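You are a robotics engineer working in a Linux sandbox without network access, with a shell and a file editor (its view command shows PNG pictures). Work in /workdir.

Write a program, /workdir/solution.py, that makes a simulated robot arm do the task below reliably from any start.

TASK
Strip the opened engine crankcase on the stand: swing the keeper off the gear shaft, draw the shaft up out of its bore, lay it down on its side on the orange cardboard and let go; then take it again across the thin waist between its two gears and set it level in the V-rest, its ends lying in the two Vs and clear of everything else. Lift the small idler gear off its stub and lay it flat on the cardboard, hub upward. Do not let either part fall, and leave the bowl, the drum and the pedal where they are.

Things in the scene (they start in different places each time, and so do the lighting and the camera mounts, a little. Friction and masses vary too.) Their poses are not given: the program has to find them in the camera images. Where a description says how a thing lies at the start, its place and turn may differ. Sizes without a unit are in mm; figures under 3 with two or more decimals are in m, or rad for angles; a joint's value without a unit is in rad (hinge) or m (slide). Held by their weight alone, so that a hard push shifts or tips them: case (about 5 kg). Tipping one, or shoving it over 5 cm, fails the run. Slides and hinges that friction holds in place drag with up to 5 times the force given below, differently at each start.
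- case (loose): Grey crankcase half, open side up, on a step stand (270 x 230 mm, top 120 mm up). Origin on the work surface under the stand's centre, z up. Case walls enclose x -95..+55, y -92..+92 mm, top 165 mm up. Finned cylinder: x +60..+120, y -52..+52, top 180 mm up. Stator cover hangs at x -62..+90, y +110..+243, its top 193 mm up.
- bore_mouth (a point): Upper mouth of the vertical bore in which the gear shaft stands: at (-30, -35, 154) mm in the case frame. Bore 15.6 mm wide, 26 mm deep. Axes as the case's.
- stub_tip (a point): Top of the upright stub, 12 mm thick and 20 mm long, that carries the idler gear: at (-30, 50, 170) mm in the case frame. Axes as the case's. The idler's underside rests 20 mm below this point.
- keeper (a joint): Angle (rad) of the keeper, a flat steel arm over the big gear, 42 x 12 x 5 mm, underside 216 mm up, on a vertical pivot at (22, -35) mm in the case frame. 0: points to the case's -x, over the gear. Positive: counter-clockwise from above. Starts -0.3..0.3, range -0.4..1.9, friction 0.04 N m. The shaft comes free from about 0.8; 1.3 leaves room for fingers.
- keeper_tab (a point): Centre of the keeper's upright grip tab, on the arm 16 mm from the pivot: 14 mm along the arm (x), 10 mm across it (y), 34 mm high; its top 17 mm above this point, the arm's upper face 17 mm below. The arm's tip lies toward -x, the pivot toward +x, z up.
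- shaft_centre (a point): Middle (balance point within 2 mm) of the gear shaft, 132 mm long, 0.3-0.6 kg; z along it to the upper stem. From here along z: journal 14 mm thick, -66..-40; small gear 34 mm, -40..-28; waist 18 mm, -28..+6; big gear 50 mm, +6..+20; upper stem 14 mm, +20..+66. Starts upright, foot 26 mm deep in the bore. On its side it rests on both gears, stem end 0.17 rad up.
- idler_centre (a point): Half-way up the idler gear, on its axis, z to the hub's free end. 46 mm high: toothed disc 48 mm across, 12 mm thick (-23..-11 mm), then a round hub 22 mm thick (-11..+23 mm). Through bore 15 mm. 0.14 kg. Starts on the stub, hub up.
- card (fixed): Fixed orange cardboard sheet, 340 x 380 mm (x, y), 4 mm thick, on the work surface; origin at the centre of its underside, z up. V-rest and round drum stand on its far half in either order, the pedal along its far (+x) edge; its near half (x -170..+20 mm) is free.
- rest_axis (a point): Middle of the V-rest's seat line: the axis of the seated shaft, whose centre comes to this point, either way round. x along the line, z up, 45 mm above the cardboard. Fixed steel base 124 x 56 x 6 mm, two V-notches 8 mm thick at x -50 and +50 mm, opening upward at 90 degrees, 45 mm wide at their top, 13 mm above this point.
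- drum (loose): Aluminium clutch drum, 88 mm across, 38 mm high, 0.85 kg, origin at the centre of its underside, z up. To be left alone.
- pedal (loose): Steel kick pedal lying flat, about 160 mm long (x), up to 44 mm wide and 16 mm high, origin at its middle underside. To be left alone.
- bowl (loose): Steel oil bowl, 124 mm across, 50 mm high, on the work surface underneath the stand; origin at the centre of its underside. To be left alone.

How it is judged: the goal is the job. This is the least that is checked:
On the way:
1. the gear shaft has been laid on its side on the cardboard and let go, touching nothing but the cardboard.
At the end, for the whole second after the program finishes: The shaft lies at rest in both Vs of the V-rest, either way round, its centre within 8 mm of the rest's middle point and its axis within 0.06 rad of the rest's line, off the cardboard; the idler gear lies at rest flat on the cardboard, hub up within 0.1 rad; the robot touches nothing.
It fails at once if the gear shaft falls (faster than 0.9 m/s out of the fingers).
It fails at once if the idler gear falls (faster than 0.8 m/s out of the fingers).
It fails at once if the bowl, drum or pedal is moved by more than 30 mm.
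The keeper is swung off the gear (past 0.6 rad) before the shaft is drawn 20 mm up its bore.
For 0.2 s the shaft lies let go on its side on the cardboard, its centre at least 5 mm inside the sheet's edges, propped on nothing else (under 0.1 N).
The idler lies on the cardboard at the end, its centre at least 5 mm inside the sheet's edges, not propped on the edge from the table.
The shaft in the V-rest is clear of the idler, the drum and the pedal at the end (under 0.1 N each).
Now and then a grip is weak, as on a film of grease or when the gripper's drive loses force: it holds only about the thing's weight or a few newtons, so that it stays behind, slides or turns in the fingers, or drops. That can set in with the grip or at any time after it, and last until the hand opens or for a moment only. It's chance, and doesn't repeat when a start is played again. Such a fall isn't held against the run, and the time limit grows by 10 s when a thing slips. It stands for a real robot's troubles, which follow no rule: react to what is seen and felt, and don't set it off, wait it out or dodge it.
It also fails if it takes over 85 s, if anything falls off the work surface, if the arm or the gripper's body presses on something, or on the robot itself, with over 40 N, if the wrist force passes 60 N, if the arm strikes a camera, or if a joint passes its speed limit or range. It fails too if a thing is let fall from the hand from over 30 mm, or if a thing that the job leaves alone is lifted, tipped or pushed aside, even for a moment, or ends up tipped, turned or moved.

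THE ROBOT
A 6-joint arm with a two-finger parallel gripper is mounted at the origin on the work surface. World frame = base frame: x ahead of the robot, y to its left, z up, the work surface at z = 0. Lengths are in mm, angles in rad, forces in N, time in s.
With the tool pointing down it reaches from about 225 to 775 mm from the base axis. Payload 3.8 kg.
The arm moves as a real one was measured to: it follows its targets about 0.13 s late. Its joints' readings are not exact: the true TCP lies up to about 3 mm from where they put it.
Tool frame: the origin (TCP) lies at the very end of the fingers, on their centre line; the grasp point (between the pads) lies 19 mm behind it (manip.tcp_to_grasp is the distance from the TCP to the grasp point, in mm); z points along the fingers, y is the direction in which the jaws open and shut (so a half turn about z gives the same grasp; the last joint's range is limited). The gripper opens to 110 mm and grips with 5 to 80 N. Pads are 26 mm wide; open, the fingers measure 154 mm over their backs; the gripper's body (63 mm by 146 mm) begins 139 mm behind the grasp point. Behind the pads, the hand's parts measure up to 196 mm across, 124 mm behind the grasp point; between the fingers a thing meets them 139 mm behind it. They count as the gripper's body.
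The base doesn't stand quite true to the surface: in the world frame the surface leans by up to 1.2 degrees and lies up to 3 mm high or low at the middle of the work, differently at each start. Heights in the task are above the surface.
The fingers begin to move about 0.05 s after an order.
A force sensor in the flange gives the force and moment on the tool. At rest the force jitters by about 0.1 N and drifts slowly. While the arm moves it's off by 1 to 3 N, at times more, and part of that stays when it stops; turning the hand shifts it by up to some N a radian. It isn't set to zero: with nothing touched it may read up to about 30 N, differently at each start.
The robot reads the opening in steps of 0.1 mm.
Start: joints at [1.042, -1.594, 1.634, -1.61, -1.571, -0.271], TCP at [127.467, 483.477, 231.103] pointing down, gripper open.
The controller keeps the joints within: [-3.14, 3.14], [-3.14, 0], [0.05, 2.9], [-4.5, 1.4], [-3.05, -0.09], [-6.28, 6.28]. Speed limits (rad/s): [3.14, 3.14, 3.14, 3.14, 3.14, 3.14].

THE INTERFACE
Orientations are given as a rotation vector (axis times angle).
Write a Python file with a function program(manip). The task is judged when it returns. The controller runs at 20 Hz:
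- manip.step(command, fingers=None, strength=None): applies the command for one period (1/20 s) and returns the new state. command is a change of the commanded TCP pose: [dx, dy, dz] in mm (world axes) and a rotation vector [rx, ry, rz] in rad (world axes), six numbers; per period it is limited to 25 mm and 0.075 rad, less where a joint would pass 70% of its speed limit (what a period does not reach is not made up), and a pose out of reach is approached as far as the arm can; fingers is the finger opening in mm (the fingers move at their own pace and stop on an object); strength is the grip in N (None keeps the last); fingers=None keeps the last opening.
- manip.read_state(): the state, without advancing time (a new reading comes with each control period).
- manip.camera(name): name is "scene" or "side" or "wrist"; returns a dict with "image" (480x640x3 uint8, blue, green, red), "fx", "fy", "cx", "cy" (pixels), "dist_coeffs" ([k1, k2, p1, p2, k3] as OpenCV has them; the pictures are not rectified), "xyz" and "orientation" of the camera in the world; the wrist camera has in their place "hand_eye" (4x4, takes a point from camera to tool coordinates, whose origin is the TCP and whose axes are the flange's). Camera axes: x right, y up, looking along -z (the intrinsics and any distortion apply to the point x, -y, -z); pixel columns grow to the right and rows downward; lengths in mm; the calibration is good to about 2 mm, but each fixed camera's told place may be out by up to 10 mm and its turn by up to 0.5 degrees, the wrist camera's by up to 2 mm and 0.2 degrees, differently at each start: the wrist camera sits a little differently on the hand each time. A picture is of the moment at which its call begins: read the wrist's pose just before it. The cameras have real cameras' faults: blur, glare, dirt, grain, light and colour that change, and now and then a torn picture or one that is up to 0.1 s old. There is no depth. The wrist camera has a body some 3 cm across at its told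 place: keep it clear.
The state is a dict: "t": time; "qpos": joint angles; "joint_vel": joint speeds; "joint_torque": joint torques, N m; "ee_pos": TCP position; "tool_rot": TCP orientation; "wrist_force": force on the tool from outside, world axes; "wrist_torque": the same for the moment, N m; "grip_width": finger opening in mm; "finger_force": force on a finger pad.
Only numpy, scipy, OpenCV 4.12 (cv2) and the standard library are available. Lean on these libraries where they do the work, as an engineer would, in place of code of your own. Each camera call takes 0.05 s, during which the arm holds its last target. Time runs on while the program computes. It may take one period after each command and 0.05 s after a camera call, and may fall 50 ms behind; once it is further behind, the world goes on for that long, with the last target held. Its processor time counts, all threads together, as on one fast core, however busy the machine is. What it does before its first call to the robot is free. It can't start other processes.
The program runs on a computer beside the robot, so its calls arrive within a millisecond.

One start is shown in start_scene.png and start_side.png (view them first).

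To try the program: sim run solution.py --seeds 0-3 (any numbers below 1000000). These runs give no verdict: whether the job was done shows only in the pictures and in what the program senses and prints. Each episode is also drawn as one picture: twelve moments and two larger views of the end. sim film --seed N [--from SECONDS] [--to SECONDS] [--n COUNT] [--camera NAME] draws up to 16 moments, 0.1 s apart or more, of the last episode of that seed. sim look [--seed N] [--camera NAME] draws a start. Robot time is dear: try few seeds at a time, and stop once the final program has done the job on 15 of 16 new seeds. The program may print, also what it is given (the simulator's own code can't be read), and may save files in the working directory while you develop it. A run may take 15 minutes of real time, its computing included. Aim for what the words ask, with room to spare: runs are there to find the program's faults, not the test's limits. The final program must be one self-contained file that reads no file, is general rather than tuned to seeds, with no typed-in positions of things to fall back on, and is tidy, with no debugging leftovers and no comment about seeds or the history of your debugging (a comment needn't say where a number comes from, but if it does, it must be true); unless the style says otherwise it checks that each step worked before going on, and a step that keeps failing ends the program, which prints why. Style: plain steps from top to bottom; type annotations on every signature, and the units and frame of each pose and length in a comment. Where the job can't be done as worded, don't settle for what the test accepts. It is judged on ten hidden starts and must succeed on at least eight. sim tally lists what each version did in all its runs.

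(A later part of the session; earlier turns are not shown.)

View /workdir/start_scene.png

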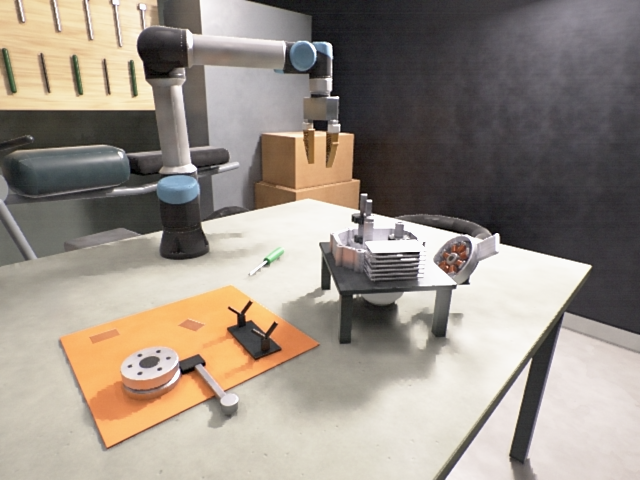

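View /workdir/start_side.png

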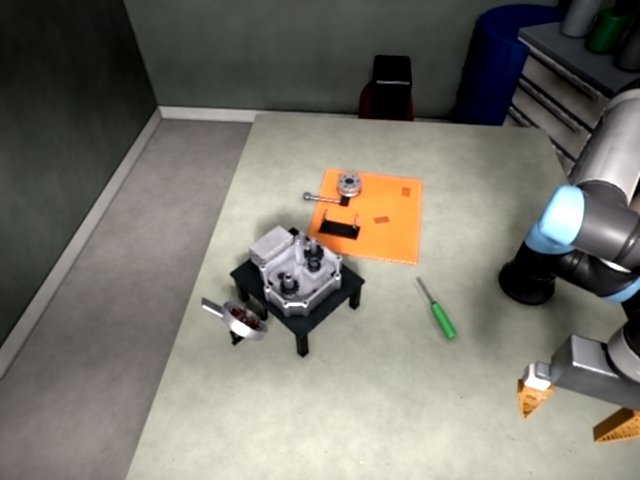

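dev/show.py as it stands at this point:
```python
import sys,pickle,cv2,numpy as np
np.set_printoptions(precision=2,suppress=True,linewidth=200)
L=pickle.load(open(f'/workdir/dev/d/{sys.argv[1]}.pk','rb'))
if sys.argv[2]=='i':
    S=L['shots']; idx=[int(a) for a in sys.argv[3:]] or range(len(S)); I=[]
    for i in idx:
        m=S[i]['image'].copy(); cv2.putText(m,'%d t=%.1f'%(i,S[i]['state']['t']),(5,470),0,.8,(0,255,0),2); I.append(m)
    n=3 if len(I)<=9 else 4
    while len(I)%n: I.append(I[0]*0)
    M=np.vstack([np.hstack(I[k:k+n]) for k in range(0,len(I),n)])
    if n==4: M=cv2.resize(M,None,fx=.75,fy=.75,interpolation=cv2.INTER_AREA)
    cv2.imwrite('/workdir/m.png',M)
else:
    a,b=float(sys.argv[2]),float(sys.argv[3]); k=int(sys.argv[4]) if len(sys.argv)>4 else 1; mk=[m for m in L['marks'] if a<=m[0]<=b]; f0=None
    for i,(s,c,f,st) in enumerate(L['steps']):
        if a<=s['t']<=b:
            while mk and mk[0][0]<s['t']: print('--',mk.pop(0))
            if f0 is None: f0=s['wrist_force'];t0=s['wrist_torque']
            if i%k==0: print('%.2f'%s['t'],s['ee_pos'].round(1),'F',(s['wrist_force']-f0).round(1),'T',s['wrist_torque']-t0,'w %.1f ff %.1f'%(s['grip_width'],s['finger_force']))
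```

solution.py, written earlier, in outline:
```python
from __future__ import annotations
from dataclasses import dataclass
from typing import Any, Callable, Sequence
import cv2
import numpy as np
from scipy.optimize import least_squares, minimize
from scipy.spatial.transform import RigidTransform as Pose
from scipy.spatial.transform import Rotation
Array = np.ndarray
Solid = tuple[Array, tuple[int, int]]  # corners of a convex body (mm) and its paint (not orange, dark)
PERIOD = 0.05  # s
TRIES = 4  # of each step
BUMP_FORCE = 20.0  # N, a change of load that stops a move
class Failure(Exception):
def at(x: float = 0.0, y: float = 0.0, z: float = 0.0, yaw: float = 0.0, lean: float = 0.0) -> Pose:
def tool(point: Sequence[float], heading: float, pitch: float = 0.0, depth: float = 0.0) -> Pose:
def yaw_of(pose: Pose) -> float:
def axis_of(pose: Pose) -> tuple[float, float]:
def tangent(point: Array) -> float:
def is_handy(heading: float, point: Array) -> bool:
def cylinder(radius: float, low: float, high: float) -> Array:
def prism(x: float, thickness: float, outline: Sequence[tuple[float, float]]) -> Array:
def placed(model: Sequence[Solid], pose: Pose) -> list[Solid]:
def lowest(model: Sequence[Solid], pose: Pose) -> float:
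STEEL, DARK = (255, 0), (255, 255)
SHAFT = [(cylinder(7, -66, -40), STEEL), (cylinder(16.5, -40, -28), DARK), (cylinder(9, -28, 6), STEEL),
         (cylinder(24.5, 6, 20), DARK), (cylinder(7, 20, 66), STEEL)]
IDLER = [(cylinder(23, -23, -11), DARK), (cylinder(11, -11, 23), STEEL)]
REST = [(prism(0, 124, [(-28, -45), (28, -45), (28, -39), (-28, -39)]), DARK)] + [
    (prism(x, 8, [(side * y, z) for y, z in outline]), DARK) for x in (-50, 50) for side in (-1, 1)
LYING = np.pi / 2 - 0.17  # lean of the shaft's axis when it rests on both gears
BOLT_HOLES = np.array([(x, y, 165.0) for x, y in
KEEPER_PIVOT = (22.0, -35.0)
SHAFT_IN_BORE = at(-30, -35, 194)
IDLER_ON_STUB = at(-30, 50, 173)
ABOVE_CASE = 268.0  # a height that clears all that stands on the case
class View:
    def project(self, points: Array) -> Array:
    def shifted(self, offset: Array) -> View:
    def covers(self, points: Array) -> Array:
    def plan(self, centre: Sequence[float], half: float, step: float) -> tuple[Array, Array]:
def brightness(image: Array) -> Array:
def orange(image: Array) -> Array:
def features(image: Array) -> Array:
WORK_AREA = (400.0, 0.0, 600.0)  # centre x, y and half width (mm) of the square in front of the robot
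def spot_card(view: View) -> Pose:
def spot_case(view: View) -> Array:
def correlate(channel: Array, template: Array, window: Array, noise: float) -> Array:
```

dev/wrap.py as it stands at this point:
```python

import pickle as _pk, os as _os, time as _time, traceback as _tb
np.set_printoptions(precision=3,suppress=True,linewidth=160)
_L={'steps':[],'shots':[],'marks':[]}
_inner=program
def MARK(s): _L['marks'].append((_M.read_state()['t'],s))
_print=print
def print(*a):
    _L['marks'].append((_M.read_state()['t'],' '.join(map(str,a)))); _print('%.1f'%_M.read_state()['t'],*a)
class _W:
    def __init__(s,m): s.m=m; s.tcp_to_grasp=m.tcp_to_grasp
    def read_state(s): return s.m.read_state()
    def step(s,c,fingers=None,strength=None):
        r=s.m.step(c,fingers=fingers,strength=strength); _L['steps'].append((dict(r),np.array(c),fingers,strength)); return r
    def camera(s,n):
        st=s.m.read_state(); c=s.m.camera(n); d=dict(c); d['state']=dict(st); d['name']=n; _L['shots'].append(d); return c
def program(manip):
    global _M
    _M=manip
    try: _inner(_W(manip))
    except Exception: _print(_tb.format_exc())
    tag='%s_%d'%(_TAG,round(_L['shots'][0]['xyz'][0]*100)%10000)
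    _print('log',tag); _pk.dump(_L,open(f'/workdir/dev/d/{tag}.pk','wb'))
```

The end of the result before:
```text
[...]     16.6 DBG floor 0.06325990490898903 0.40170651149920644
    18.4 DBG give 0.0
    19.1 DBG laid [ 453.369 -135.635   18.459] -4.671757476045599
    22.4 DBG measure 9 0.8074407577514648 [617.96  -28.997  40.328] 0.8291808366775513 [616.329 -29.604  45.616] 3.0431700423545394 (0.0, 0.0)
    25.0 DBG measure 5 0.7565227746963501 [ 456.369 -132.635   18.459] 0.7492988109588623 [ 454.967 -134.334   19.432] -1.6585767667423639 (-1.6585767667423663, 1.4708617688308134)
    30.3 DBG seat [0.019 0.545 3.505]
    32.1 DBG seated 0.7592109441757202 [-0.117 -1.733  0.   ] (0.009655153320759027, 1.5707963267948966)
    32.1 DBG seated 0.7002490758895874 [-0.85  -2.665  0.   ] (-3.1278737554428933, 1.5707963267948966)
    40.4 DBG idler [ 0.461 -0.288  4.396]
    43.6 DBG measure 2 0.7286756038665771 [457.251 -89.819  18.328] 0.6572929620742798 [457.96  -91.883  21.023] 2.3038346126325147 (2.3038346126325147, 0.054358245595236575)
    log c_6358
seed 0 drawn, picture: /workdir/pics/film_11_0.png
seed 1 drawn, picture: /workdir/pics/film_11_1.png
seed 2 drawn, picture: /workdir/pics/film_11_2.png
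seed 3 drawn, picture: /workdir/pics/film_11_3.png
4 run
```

```bash
cd /workdir; python3 dev/show.py c_2045 16.8 20.6 2; python3 dev/show.py c_2045 30.2 32 1;python3 -c "
import pickle,cv2,numpy as np
R=[]
for t in ('c_434','c_2045','c_9739','c_6358'):
    S=pickle.load(open(f'dev/d/{t}.pk','rb'))['shots']; R.append(np.hstack([S[i]['image'] for i in (-13,-7,-1)]))
cv2.imwrite('m.png',np.vstack(R))"
```

View /workdir/m.png

View /workdir/pics/film_11_1.png

```text
16.80 [520.7 -74.4 113.9] F [0. 0. 0.] T [0. 0. 0.] w 10.0 ff 80.0
16.90 [520.7 -74.4 112.3] F [ 0.5  0.2 -0.3] T [-0.01 -0.01 -0.02] w 10.0 ff 80.0
17.00 [520.7 -74.4 110.9] F [-0.   0.2  0.2] T [-0.   -0.02 -0.  ] w 10.0 ff 80.0
17.10 [520.7 -74.4 109.4] F [ 0.1  0.5 -0.2] T [-0.01 -0.01 -0.01] w 10.0 ff 80.0
17.20 [520.7 -74.4 107.9] F [ 0.2  0.8 -0.4] T [-0.   -0.01  0.01] w 10.0 ff 80.0
17.30 [521.1 -74.8 107.3] F [-1.2  1.  12.1] T [-2.45  0.51 -0.29] w 10.0 ff 80.0
17.40 [521.1 -74.7 107.4] F [-0.4  0.7  6.8] T [-1.37  0.3  -0.17] w 10.0 ff 80.0
-- (17.4, 'DBG floor 4.807044097886134 2.733918400783633')
17.50 [521.  -74.6 107.4] F [-0.   0.9  5.5] T [-1.12  0.21 -0.12] w 10.0 ff 80.0
17.60 [521.  -75.1 107.3] F [0.  1.7 6.2] T [-1.19  0.17 -0.08] w 10.0 ff 80.0
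17.70 [521.  -77.6 107.1] F [0.2 2.7 5.5] T [-1.31  0.1  -0.04] w 10.0 ff 80.0
17.80 [520.9 -82.6 106.4] F [-0.   1.   6.8] T [-1.51 -0.01  0.02] w 10.0 ff 80.0
17.90 [520.8 -89.7 105.1] F [1.1 0.7 7.2] T [-1.77 -0.13  0.08] w 10.0 ff 80.0
18.00 [520.8 -98.7 102.8] F [ 1.  -0.5  7.5] T [-2.08 -0.24  0.11] w 10.0 ff 80.0
18.10 [ 520.7 -108.8   99.1] F [ 2.  -1.6  7.2] T [-2.28 -0.2   0.1 ] w 10.0 ff 80.0
18.20 [ 520.7 -119.2   93.8] F [ 1.6 -1.9  6.6] T [-2.34 -0.19  0.07] w 10.0 ff 80.0
18.30 [ 520.6 -129.7   86.8] F [ 1.3 -1.5  4.8] T [-2.48 -0.24  0.06] w 10.0 ff 80.0
18.40 [ 520.5 -139.5   78.6] F [ 1.9 -3.4  2.9] T [-2.77 -0.2   0.03] w 10.0 ff 80.0
18.50 [ 520.5 -148.2   69.3] F [-0.2 -2.5  2.8] T [-3.12 -0.14  0.03] w 10.0 ff 80.0
18.60 [ 520.4 -155.6   59.3] F [-0.3 -3.2  1. ] T [-3.55 -0.06  0.05] w 10.0 ff 80.0
18.70 [ 520.4 -161.5   49.3] F [ 0.5 -3.9  0.2] T [-3.96  0.    0.09] w 10.0 ff 80.0
18.80 [ 520.4 -165.8   39.9] F [ 0.9 -3.4 -1.2] T [-4.49 -0.03  0.1 ] w 10.0 ff 80.0
18.90 [ 520.5 -168.8   32.7] F [ 0.3 -4.8 -0.9] T [-4.87  0.01  0.13] w 10.0 ff 80.0
19.00 [ 520.6 -170.6   27.5] F [-0.3 -3.6 -2.6] T [-5.04  0.01  0.15] w 10.0 ff 80.0
19.10 [ 520.6 -171.6   24.1] F [ 0.1 -3.7 -2.6] T [-5.23  0.01  0.13] w 10.0 ff 80.0
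-- (19.1, 'DBG give 0.0')
19.20 [ 520.7 -172.    22.7] F [ 0.2 -3.9 -1.1] T [-5.01 -0.05  0.09] w 11.5 ff 20.0
19.30 [ 520.8 -172.    22.5] F [ 0.5 -3.8 -1.4] T [-5.03 -0.04  0.12] w 11.5 ff 20.0
19.40 [ 520.9 -172.    22.5] F [ 0.9 -3.8 -1.4] T [-5.05 -0.04  0.14] w 11.5 ff 20.0
19.50 [ 520.9 -172.    22.5] F [ 0.5 -3.8 -1. ] T [-5.07  0.    0.12] w 11.5 ff 20.0
19.60 [ 520.9 -171.9   21.9] F [ 0.4 -4.1  0.1] T [-4.85 -0.04  0.1 ] w 11.5 ff 20.0
19.70 [ 521.  -171.9   20.8] F [-0.5 -5.1  4.5] T [-4.07 -0.01  0.09] w 11.5 ff 20.0
-- (19.75, 'DBG laid [ 521.136 -133.992   25.46 ] 2.3296134343831376')
19.80 [ 521.1 -171.9   20.2] F [ 0.5 -4.6  3.8] T [-4.01 -0.1   0.02] w 12.0 ff 8.0
19.90 [ 521.1 -171.8   20.7] F [ 0.3 -3.3  1.7] T [-4.09 -0.1   0.06] w 12.0 ff 8.0
20.00 [ 521.  -171.9   20.7] F [ 0.2 -3.7  1. ] T [-4.43 -0.07  0.08] w 33.1 ff 0.0
20.10 [ 521.  -171.9   20.8] F [ 0.1 -3.9  0.8] T [-4.43 -0.05  0.08] w 39.1 ff 0.0
20.20 [ 521.  -171.9   20.8] F [ 0.1 -3.6  1. ] T [-4.45 -0.07  0.08] w 39.9 ff 0.0
20.30 [ 520.8 -171.7   23.7] F [ 0.1 -3.5 -1.3] T [-4.59 -0.05  0.07] w 40.0 ff 0.0
20.40 [ 520.8 -171.7   35.4] F [-0.4 -3.8 -0.7] T [-4.56 -0.06  0.09] w 40.0 ff 0.0
20.50 [ 521.  -171.9   53.7] F [ 0.7 -3.1  0.9] T [-4.42 -0.06  0.09] w 40.0 ff 0.0
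20.60 [ 521.2 -172.1   71.6] F [-0.7 -4.3  2. ] T [-4.28 -0.04  0.08] w 40.0 ff 0.0
30.23 [ 689.6 -228.2   53.7] F [0. 0. 0.] T [0. 0. 0.] w 14.0 ff 70.0
30.27 [ 689.6 -228.2   50.2] F [-0.3 -0.5 -0.1] T [-0.   -0.    0.02] w 14.0 ff 70.0
30.32 [ 689.6 -228.2   46.9] F [-0.2 -0.4 -0. ] T [0.   0.   0.03] w 14.0 ff 70.0
30.38 [ 689.6 -228.2   44.1] F [ 0.4 -0.2  0.3] T [ 0.01 -0.02  0.02] w 14.0 ff 70.0
30.43 [ 689.6 -228.2   41.9] F [ 1.  -0.3 -0.5] T [ 0.01 -0.03  0.01] w 14.0 ff 70.0
30.48 [ 689.5 -228.2   40.2] F [ 0.1  0.  -0.2] T [-0.01 -0.    0.02] w 14.0 ff 70.0
30.52 [ 689.5 -228.2   39.3] F [-0.2 -0.3 -0.2] T [ 0.01 -0.01  0.01] w 14.0 ff 70.0
30.57 [ 689.5 -228.2   38.9] F [ 0.1 -0.4 -0.2] T [-0.01 -0.01  0.03] w 14.0 ff 70.0
30.62 [ 689.6 -228.2   38.7] F [-0.2 -0.4  0.1] T [-0.01  0.01  0.02] w 14.0 ff 70.0
30.68 [ 689.6 -228.2   38.6] F [-0.2 -0.2  0. ] T [-0.   -0.01  0.03] w 14.0 ff 70.0
30.73 [ 689.6 -228.2   38.6] F [-0.3 -0.2  0.2] T [0.01 0.01 0.03] w 14.0 ff 70.0
30.77 [ 689.6 -228.2   38.4] F [-0.8 -0.1  0.5] T [-0.01 -0.02  0.02] w 14.0 ff 70.0
30.82 [ 689.6 -228.3   38. ] F [ 0.1 -0.5  0.3] T [ 0.01 -0.02  0.01] w 14.0 ff 70.0
30.88 [ 689.6 -228.2   37.4] F [-0.3 -0.5  0.4] T [-0.   -0.    0.02] w 14.0 ff 70.0
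30.93 [ 689.6 -228.2   36.7] F [ 0.  -0.7 -0. ] T [ 0.02 -0.01  0.03] w 14.0 ff 70.0
30.98 [ 689.6 -228.2   35.9] F [ 0.1 -0.7  0.2] T [ 0.01 -0.    0.01] w 14.0 ff 70.0
31.02 [ 689.6 -228.2   35.2] F [-0.6  0.   0.7] T [ 0.29 -0.04  0.05] w 14.0 ff 70.0
31.07 [ 689.7 -228.    34.5] F [-0.3  1.7  2.7] T [ 0.69 -0.07  0.12] w 14.0 ff 70.0
31.12 [ 689.8 -228.    34. ] F [-0.7  2.6  4.4] T [ 1.05 -0.05  0.15] w 14.0 ff 70.0
31.18 [ 689.9 -227.8   33.4] F [-1.1  5.   7.3] T [ 1.77 -0.01  0.14] w 14.0 ff 70.0
-- (31.175, 'DBG seat [0.044 0.623 1.225]')
31.23 [ 689.9 -227.6   33.2] F [0.3 4.  4.5] T [ 1.43 -0.16  0.01] w 15.9 ff 8.0
31.27 [ 689.9 -227.6   33.4] F [0.1 2.6 3.6] T [ 1.17 -0.13  0.01] w 15.9 ff 8.0
31.32 [ 689.9 -227.7   33.5] F [-0.4  2.5  2.8] T [ 1.03 -0.11 -0.01] w 15.9 ff 8.0
31.38 [ 689.9 -228.1   33.7] F [-0.3 -0.9  5. ] T [-0.05  0.02  0.04] w 25.0 ff 0.0
31.43 [ 689.9 -228.3   33.9] F [-0.2 -0.7  5.1] T [-0.01  0.02  0.  ] w 37.6 ff 0.0
31.48 [ 689.9 -228.4   33.9] F [-0.2 -0.6  4.8] T [-0.01  0.01  0.03] w 42.4 ff 0.0
31.52 [ 689.9 -228.4   33.9] F [-0.3 -0.6  4.6] T [0.01 0.02 0.01] w 44.1 ff 0.0
31.57 [ 689.9 -228.4   34. ] F [-0.4 -0.8  4.5] T [0.   0.03 0.02] w 44.6 ff 0.0
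31.62 [ 689.9 -228.4   34. ] F [-0.3 -0.8  4.3] T [-0.01  0.    0.03] w 44.9 ff 0.0
31.68 [ 689.8 -228.3   34.5] F [-0.2 -0.5  2.9] T [-0.   -0.    0.03] w 45.0 ff 0.0
31.73 [ 689.7 -228.3   36.4] F [-1.  -0.8  3.5] T [0.01 0.02 0.02] w 45.0 ff 0.0
31.77 [ 689.6 -228.2   40.6] F [-0.6 -0.9  2.8] T [-0.    0.03  0.03] w 45.0 ff 0.0
31.82 [ 689.6 -228.2   46.9] F [-0.5 -0.3  4. ] T [0.01 0.01 0.01] w 45.0 ff 0.0
31.88 [ 689.7 -228.3   54.9] F [-0.4 -0.3  3.9] T [ 0.   -0.01  0.03] w 45.0 ff 0.0
31.93 [ 689.9 -228.4   63.7] F [-0.2 -0.9  3.8] T [0.01 0.   0.01] w 45.0 ff 0.0
31.98 [ 690.  -228.5   72.5] F [-0.6 -0.1  4.7] T [0.01 0.01 0.01] w 45.0 ff 0.0
```

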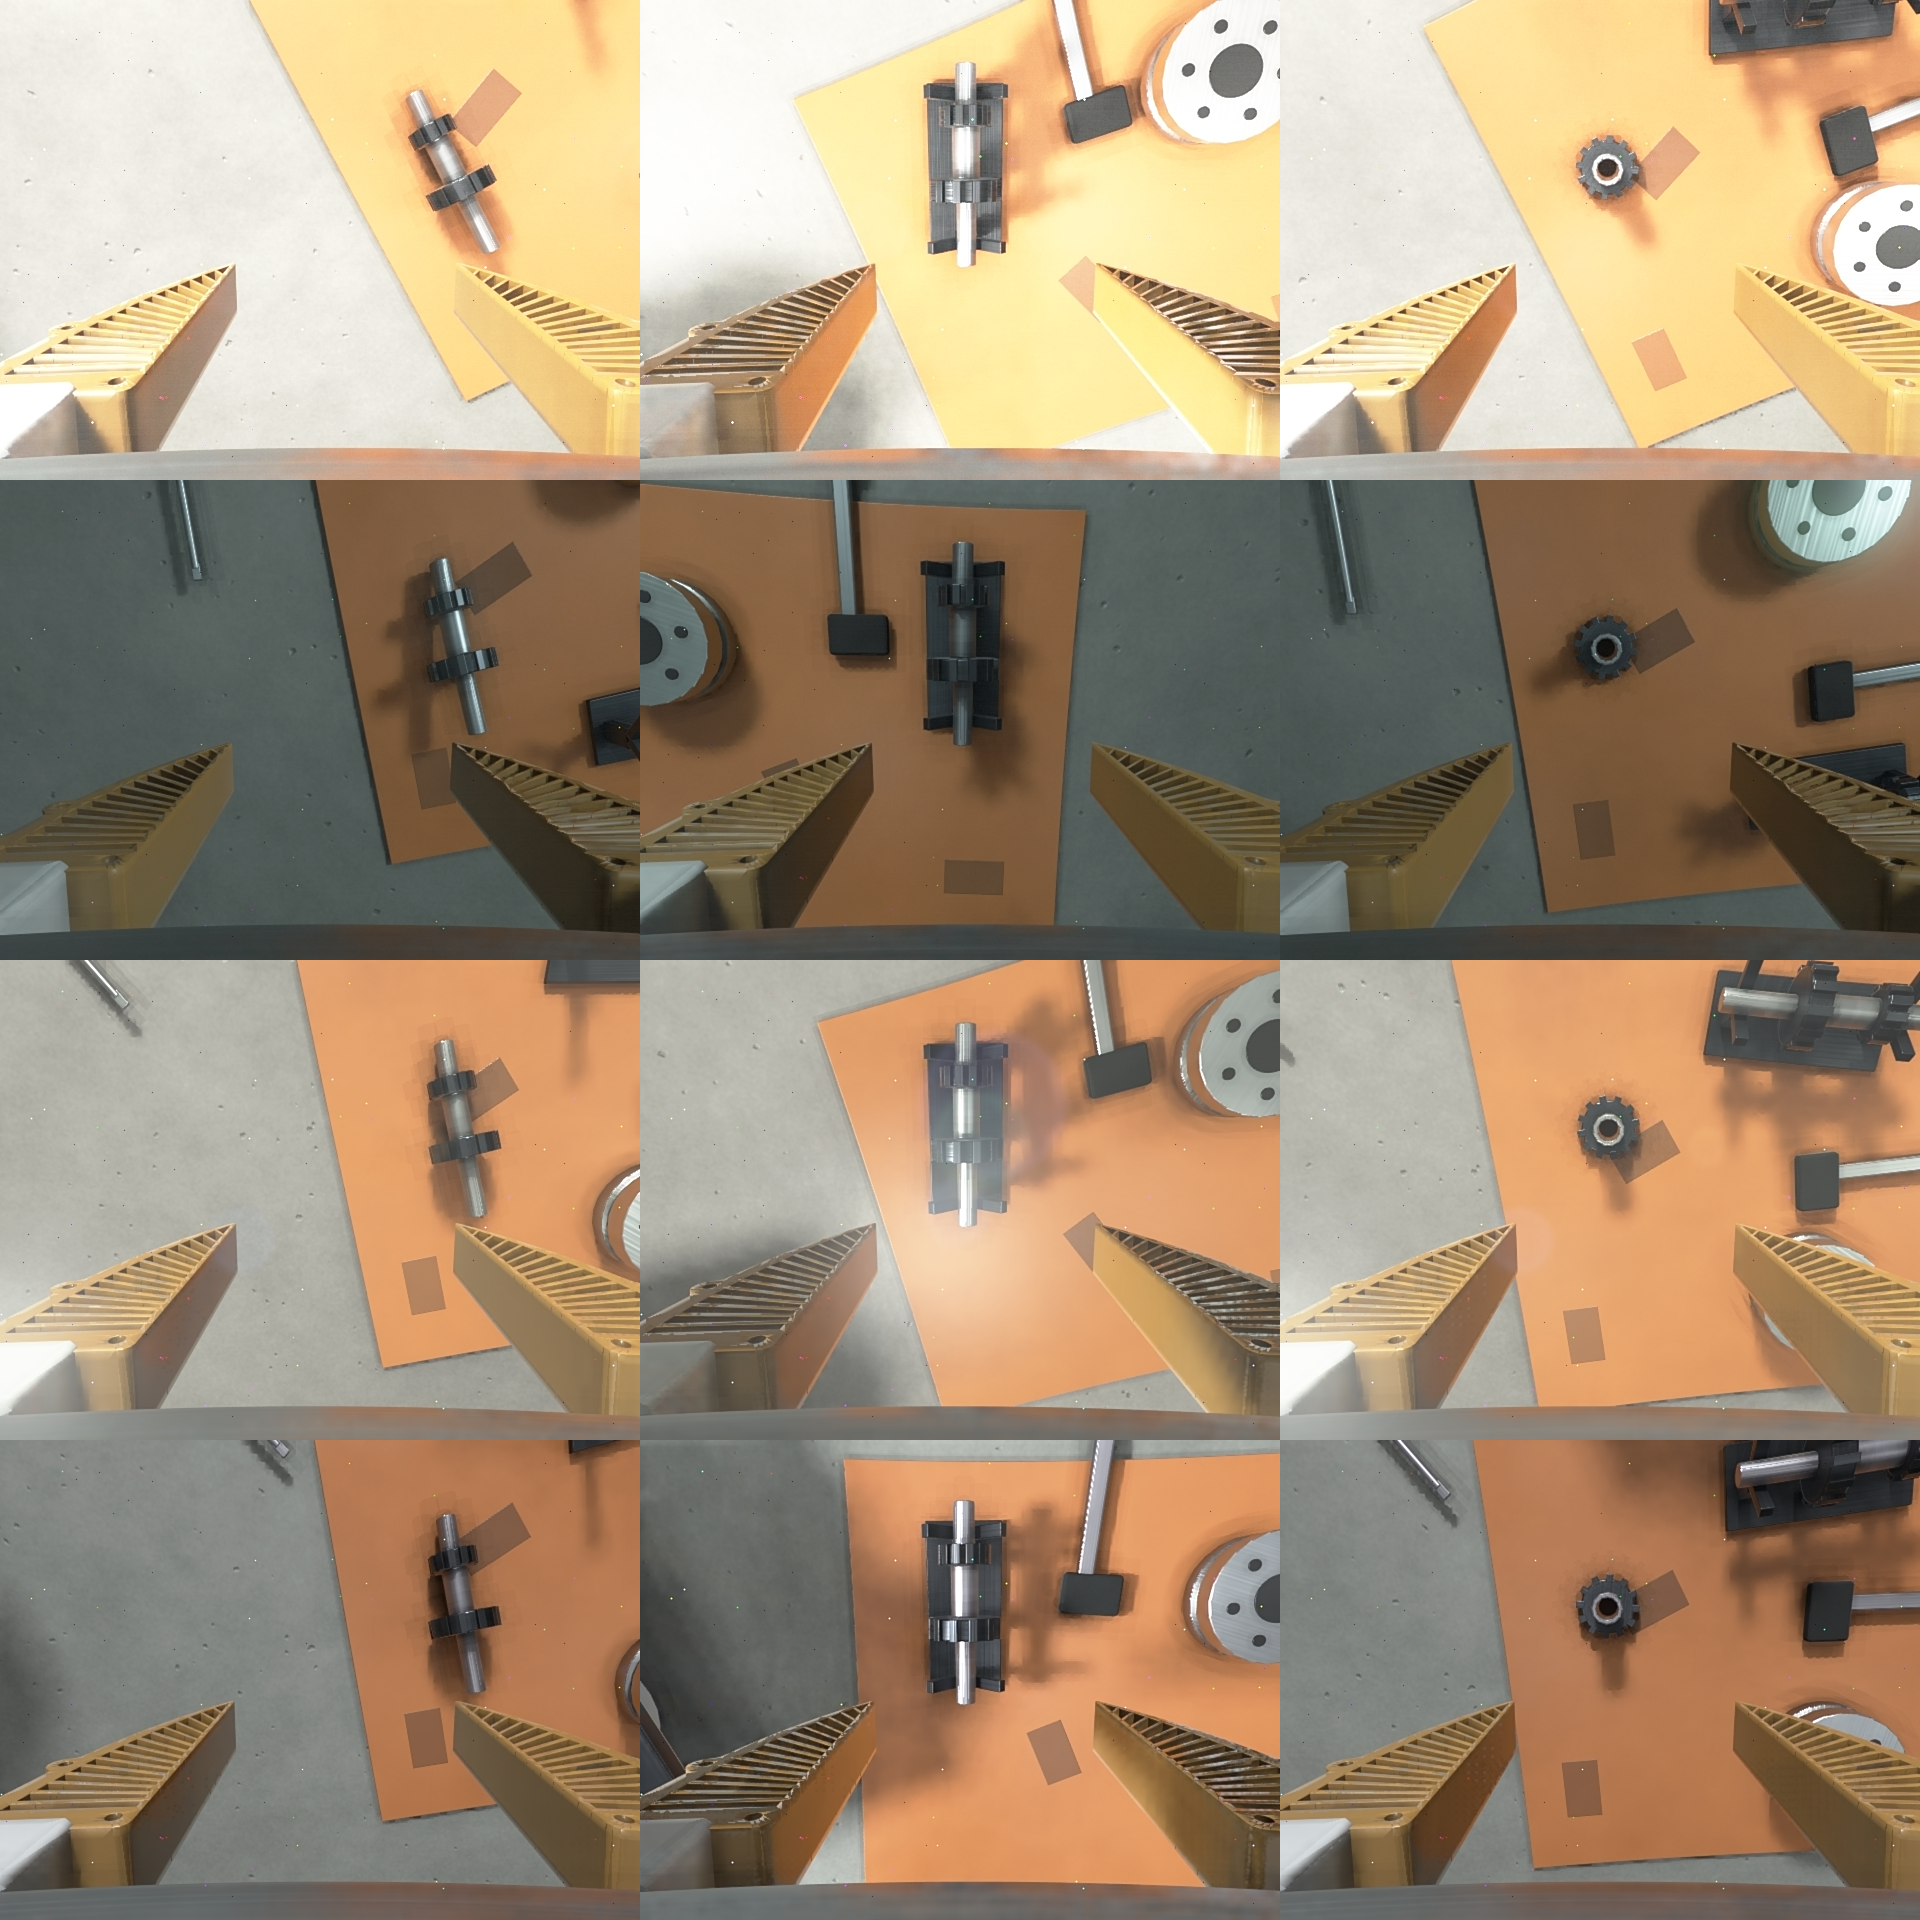

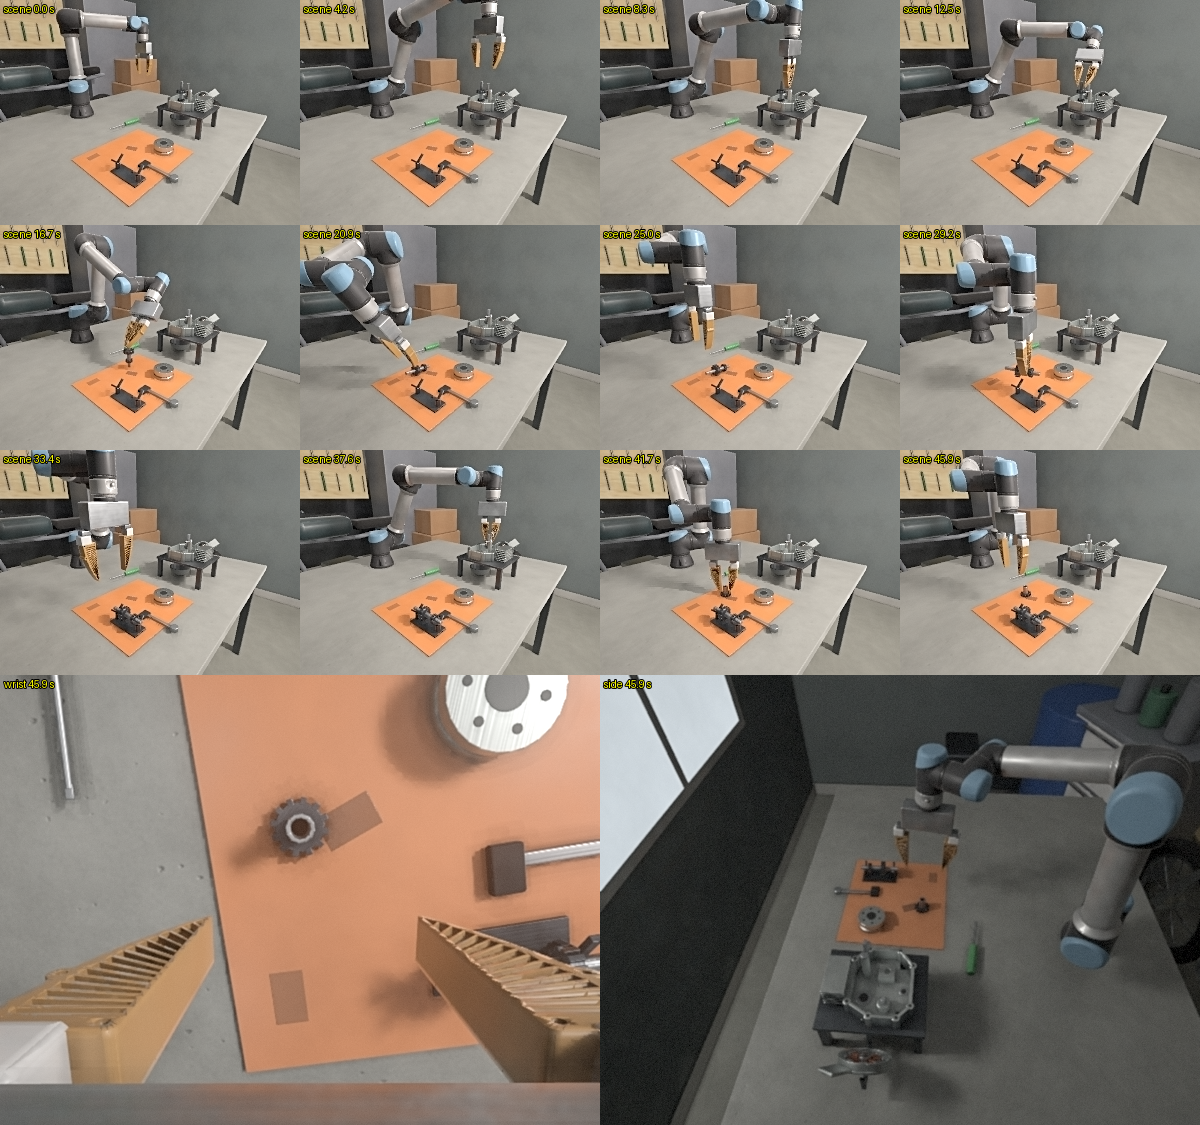

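```bash
cd /workdir; cat > dev/off.py <<'E'
import sys; sys.path.insert(0,'/workdir')
from solution import *
import pickle,time
np.set_printoptions(precision=3,suppress=True,linewidth=160)
def views(tag,off=(0,0)):
    S=pickle.load(open(f'/workdir/dev/d/{tag}.pk','rb'))['shots']; out=[]
    for i in range(0,len(S)-2,3):
        s=S[i+2]; im=np.median([x['image'] for x in S[i:i+3]],0).astype(np.uint8)
        if s['name']=='wrist':
            c=Pose.from_components(s['state']['ee_pos'],Rotation.from_rotvec(s['state']['tool_rot'])).as_matrix()@s['hand_eye']
            v=View(im,s,c[:3,3],c[:3,:3]*[1,-1,-1]).shifted(np.array(off,float))
        else: v=View(im,s,s['xyz'],Rotation.from_rotvec(s['orientation']).as_matrix()*[1,-1,-1])
        v.t=s['state']['t']; out.append(v)
    return out
def overlay(v,model,pose,k=3,size=620):
    im=cv2.resize(v.image,None,fx=k,fy=k,interpolation=cv2.INTER_CUBIC)
    for P,_ in placed(model,pose): cv2.polylines(im,[cv2.convexHull(np.round(v.project(P)*k+(k-1)/2).astype(np.int32))],True,(0,255,0))
    return cv2.getRectSubPix(im,(size,size),tuple(v.project(pose.translation)*k))
E
cat > dev/t6.py <<'E'
exec(open('dev/off.py').read())
out=[]
for tag,off,r in (('c_2045',(0.784,-.614),at(679.9,-228.3,46.15,-.0073)),('c_9739',(-1.733,-1.111),at(707.378,-115.636,44,2.7412))):
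    V=views(tag,off); out.append(np.hstack([overlay(V[i],REST,r) for i in (3,4,7)]))
    for i in (3,4,7): s,p=fit([V[i]],REST,r,'xyt'); print(s,p.translation,yaw_of(p))
    V=views(tag); near=spot_case(V[0]); c=match_case(V[1],near)
    for i in (1,2): print(refine_case([V[i]],c)[0].translation, np.arctan2(V[i].axes[1,1],V[i].axes[0,1]))
cv2.imwrite('m.png',np.vstack(out))
E
python3 dev/t6.py
```

View /workdir/m.png

```text
0.8780534267425537 [ 679.726 -229.521   46.15 ] -0.0028762838384223262
0.8896557092666626 [ 680.623 -227.234   46.15 ] -0.008510964898237761
0.7928099036216736 [ 679.616 -226.987   46.15 ] -0.009810784099718906
[625.594 290.478  -1.476] -1.0661133986859217
[624.893 292.076  -1.491] 3.122681980378009
0.9084503650665283 [ 707.168 -116.595   44.   ] 2.749183225064035
0.9166775941848755 [ 707.603 -114.107   44.   ] 2.7509546105776557
0.696496844291687 [ 707.18 -114.03   44.  ] 2.7567223212450767
[570.651 306.68    2.442] -1.032720580204044
[566.839 305.502   2.868] 2.9989244352118427
```

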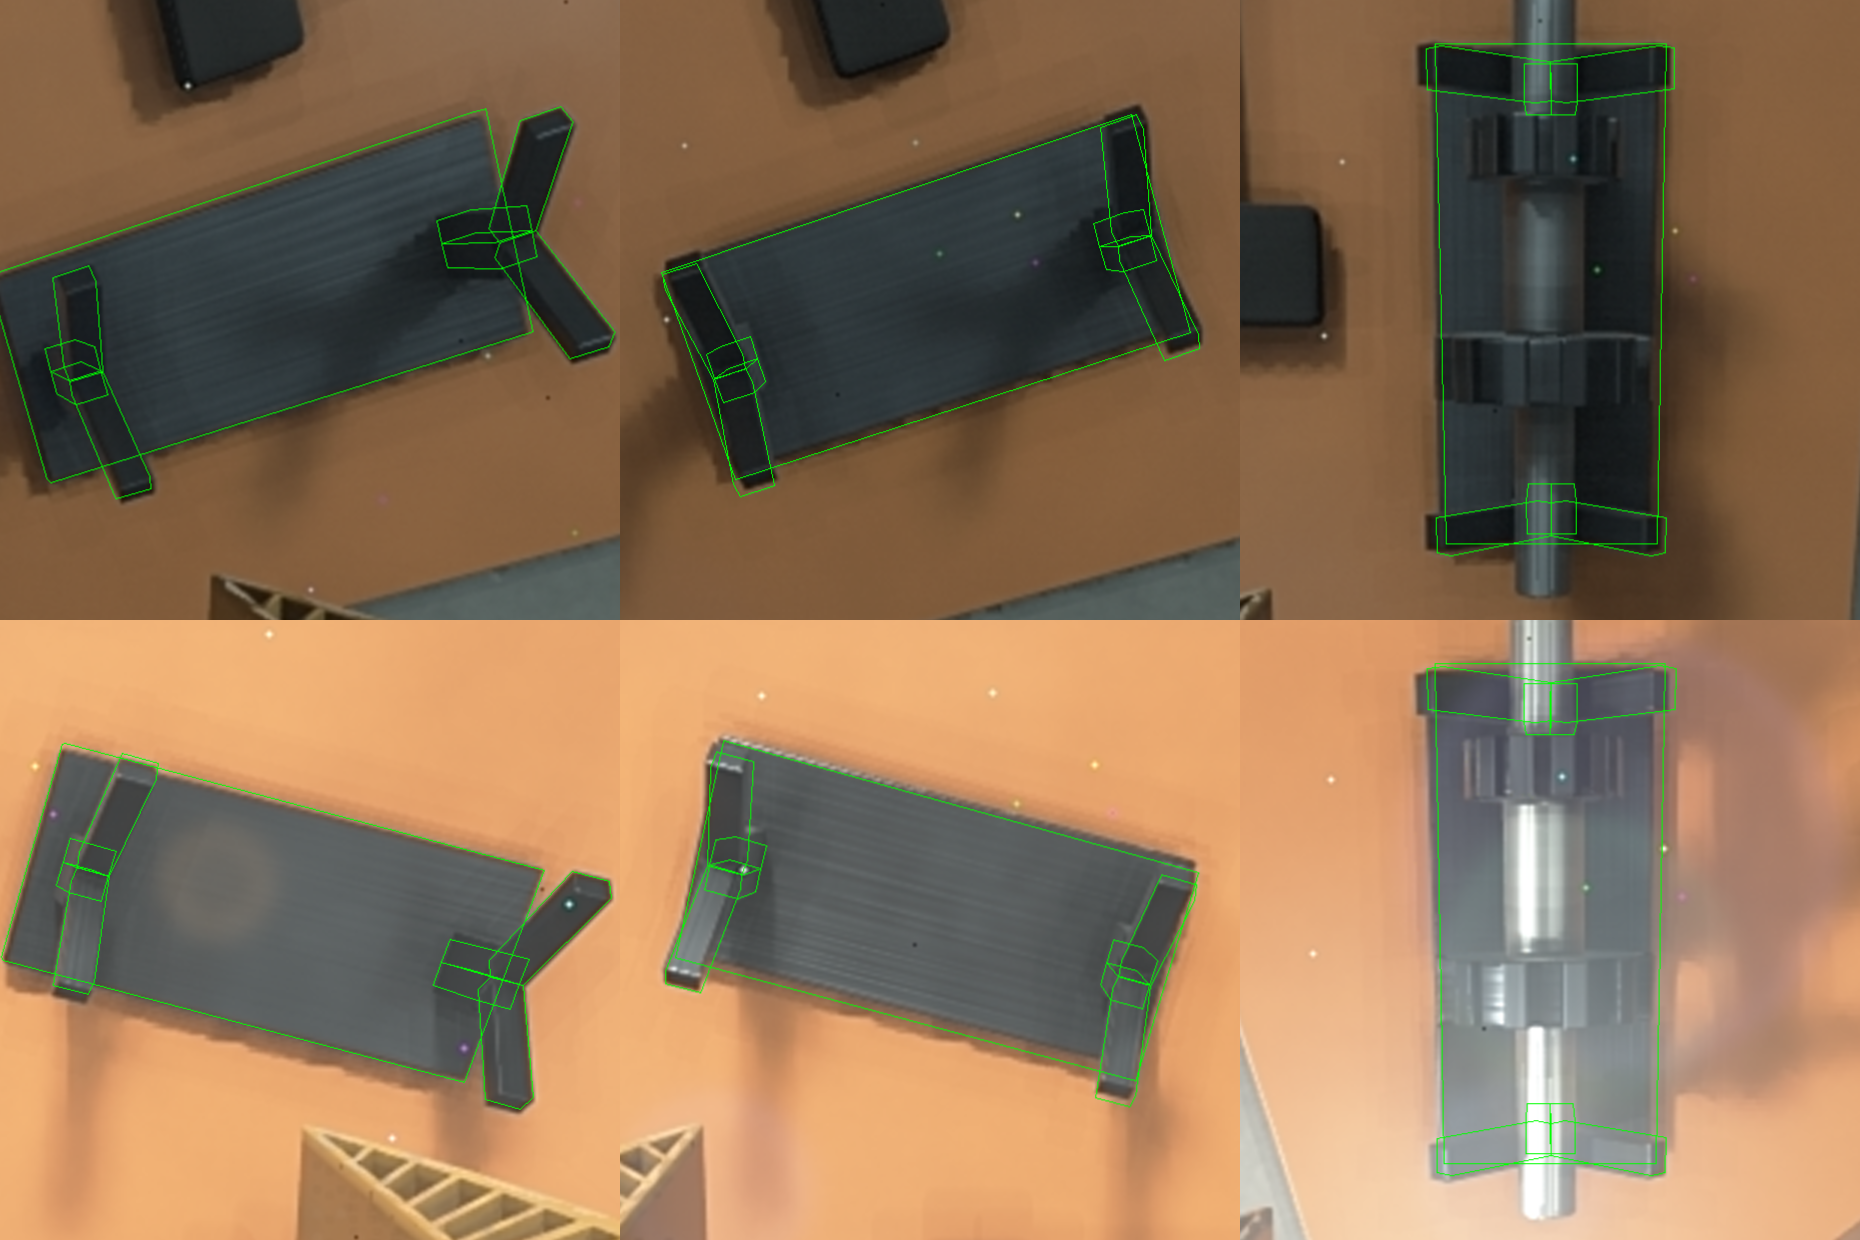

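```bash
cd /workdir; cat > dev/t7.py <<'E'
exec(open('dev/off.py').read())
L=pickle.load(open('dev/d/c_2045.pk','rb'))
for s in L['shots'][3:21]: st=s['state']; print('%.2f'%st['t'],st['ee_pos'],st['tool_rot'],st['qpos'],abs(st['joint_vel']).max())
for tag,off,r,sh in (('c_2045',(0.784,-.614),at(679.9,-228.3,46.15,-.0073),at(521.7,-133.7,26.5,-1.571,1.42)),('c_9739',(-1.733,-1.111),at(707.378,-115.636,44,2.7412),at(554,-199.2,20.2,-1.686,1.42)),('c_434',(-.845,-1.162),at(694.4,-171.5,46.5,2.80),at(525.2,-270.2,24.7,-1.556,1.42))):
    V=views(tag,off)
    for i in (3,4): s,p=fit([V[i]],REST,r,'xyt'); print('rest',i,s,p.translation,yaw_of(p))
    for i in (5,6): s,p=fit([V[i]],SHAFT,sh,'xyt'); print('shaft',i,s,p.translation,yaw_of(p),V[i].project(sh.translation))
E
python3 dev/t7.py
```

```text
3.01 [626.389 284.253 339.841] [ 2.706 -1.596 -0.   ] [ 0.23  -1.047  0.654 -1.177 -1.571 -1.846] 0.019982590630057584
3.06 [626.498 284.245 339.899] [ 2.706 -1.595 -0.   ] [ 0.23  -1.046  0.653 -1.177 -1.571 -1.846] 0.008872688783924368
3.11 [626.514 284.249 339.947] [ 2.707 -1.595 -0.   ] [ 0.23  -1.046  0.653 -1.177 -1.571 -1.847] 0.004564077729456369
5.67 [557.072 272.908 300.052] [0.027 3.141 0.   ] [ 0.238 -1.284  1.103 -1.39  -1.571  0.255] 0.011486704793341658
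5.72 [557.05  272.896 299.992] [-0.028 -3.141 -0.   ] [ 0.238 -1.284  1.103 -1.39  -1.571  0.255] 0.0026318282694710276
5.77 [557.06  272.894 300.006] [-0.028 -3.141 -0.   ] [ 0.238 -1.284  1.103 -1.39  -1.571  0.256] 0.003306807485641241
21.65 [ 569.346 -245.536  138.288] [-1.841  2.545  0.001] [-0.625 -1.275  1.506 -1.802 -1.57  -1.878] 0.013080795751511443
21.70 [ 569.353 -245.643  138.317] [-1.841  2.545  0.   ] [-0.625 -1.275  1.506 -1.802 -1.57  -1.878] 0.006535238775529688
21.75 [ 569.344 -245.676  138.304] [-1.841  2.546  0.   ] [-0.625 -1.275  1.506 -1.802 -1.571 -1.878] 0.002685924261154617
22.65 [ 664.147 -276.997  138.183] [ 1.841 -2.546 -0.   ] [-0.582 -1.032  1.156 -1.694 -1.571 -1.835] 0.012235935104195959
22.70 [ 664.228 -277.03   138.245] [ 1.841 -2.546 -0.   ] [-0.582 -1.032  1.155 -1.694 -1.571 -1.835] 0.0040129556722795145
22.75 [ 664.272 -277.039  138.272] [ 1.841 -2.546 -0.   ] [-0.582 -1.032  1.155 -1.694 -1.571 -1.835] 0.0030156399338466676
24.31 [ 419.713 -164.781  155.601] [-1.925  2.483 -0.001] [-0.676 -1.693  1.919 -1.798 -1.571 -1.995] 0.012520346397836215
24.36 [ 419.49  -164.68   155.544] [-1.925  2.483 -0.   ] [-0.676 -1.693  1.919 -1.797 -1.571 -1.995] 0.005029512741601486
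24.41 [ 419.393 -164.665  155.512] [ 1.925 -2.483  0.   ] [-0.676 -1.693  1.92  -1.797 -1.571 -1.995] 0.004407563118612633
25.26 [ 515.77  -189.386  155.334] [ 1.925 -2.483 -0.   ] [-0.598 -1.451  1.678 -1.798 -1.571 -1.918] 0.0149758061151356
25.31 [ 515.975 -189.455  155.384] [ 1.925 -2.483 -0.   ] [-0.598 -1.45   1.677 -1.798 -1.571 -1.917] 0.009069644954221
25.36 [ 516.079 -189.467  155.407] [ 1.925 -2.483 -0.   ] [-0.598 -1.45   1.677 -1.798 -1.571 -1.917] 0.0036340768007772873
rest 3 0.8780534267425537 [ 679.726 -229.521   46.15 ] -0.0028762838384223262
rest 4 0.8896557092666626 [ 680.623 -227.234   46.15 ] -0.008510964898237761
shaft 5 0.7164240479469299 [ 521.422 -134.903   26.5  ] -1.5720706860297848 [457.365 166.223]
shaft 6 0.7243490815162659 [ 521.778 -132.53    26.5  ] -1.5752211378225756 [325.451 167.249]
rest 3 0.9084503650665283 [ 707.168 -116.595   44.   ] 2.749183225064035
rest 4 0.9166775941848755 [ 707.603 -114.107   44.   ] 2.7509546105776557
shaft 5 0.7740521430969238 [ 553.518 -200.744   20.2  ] -1.6873064702674865 [459.96 168.47]
shaft 6 0.7552215456962585 [ 554.061 -198.012   20.2  ] -1.6938953386683477 [328.587 169.354]
rest 3 0.8498746156692505 [ 694.227 -172.645   46.5  ] 2.807830521339426
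rest 4 0.8557231426239014 [ 694.195 -170.277   46.5  ] 2.8065485875938307
shaft 5 0.8003523945808411 [ 524.799 -271.716   24.7  ] -1.5568995132570105 [451.801 170.925]
shaft 6 0.792569637298584 [ 525.386 -268.944   24.7  ] -1.5657144510042547 [320.462 171.746]
```

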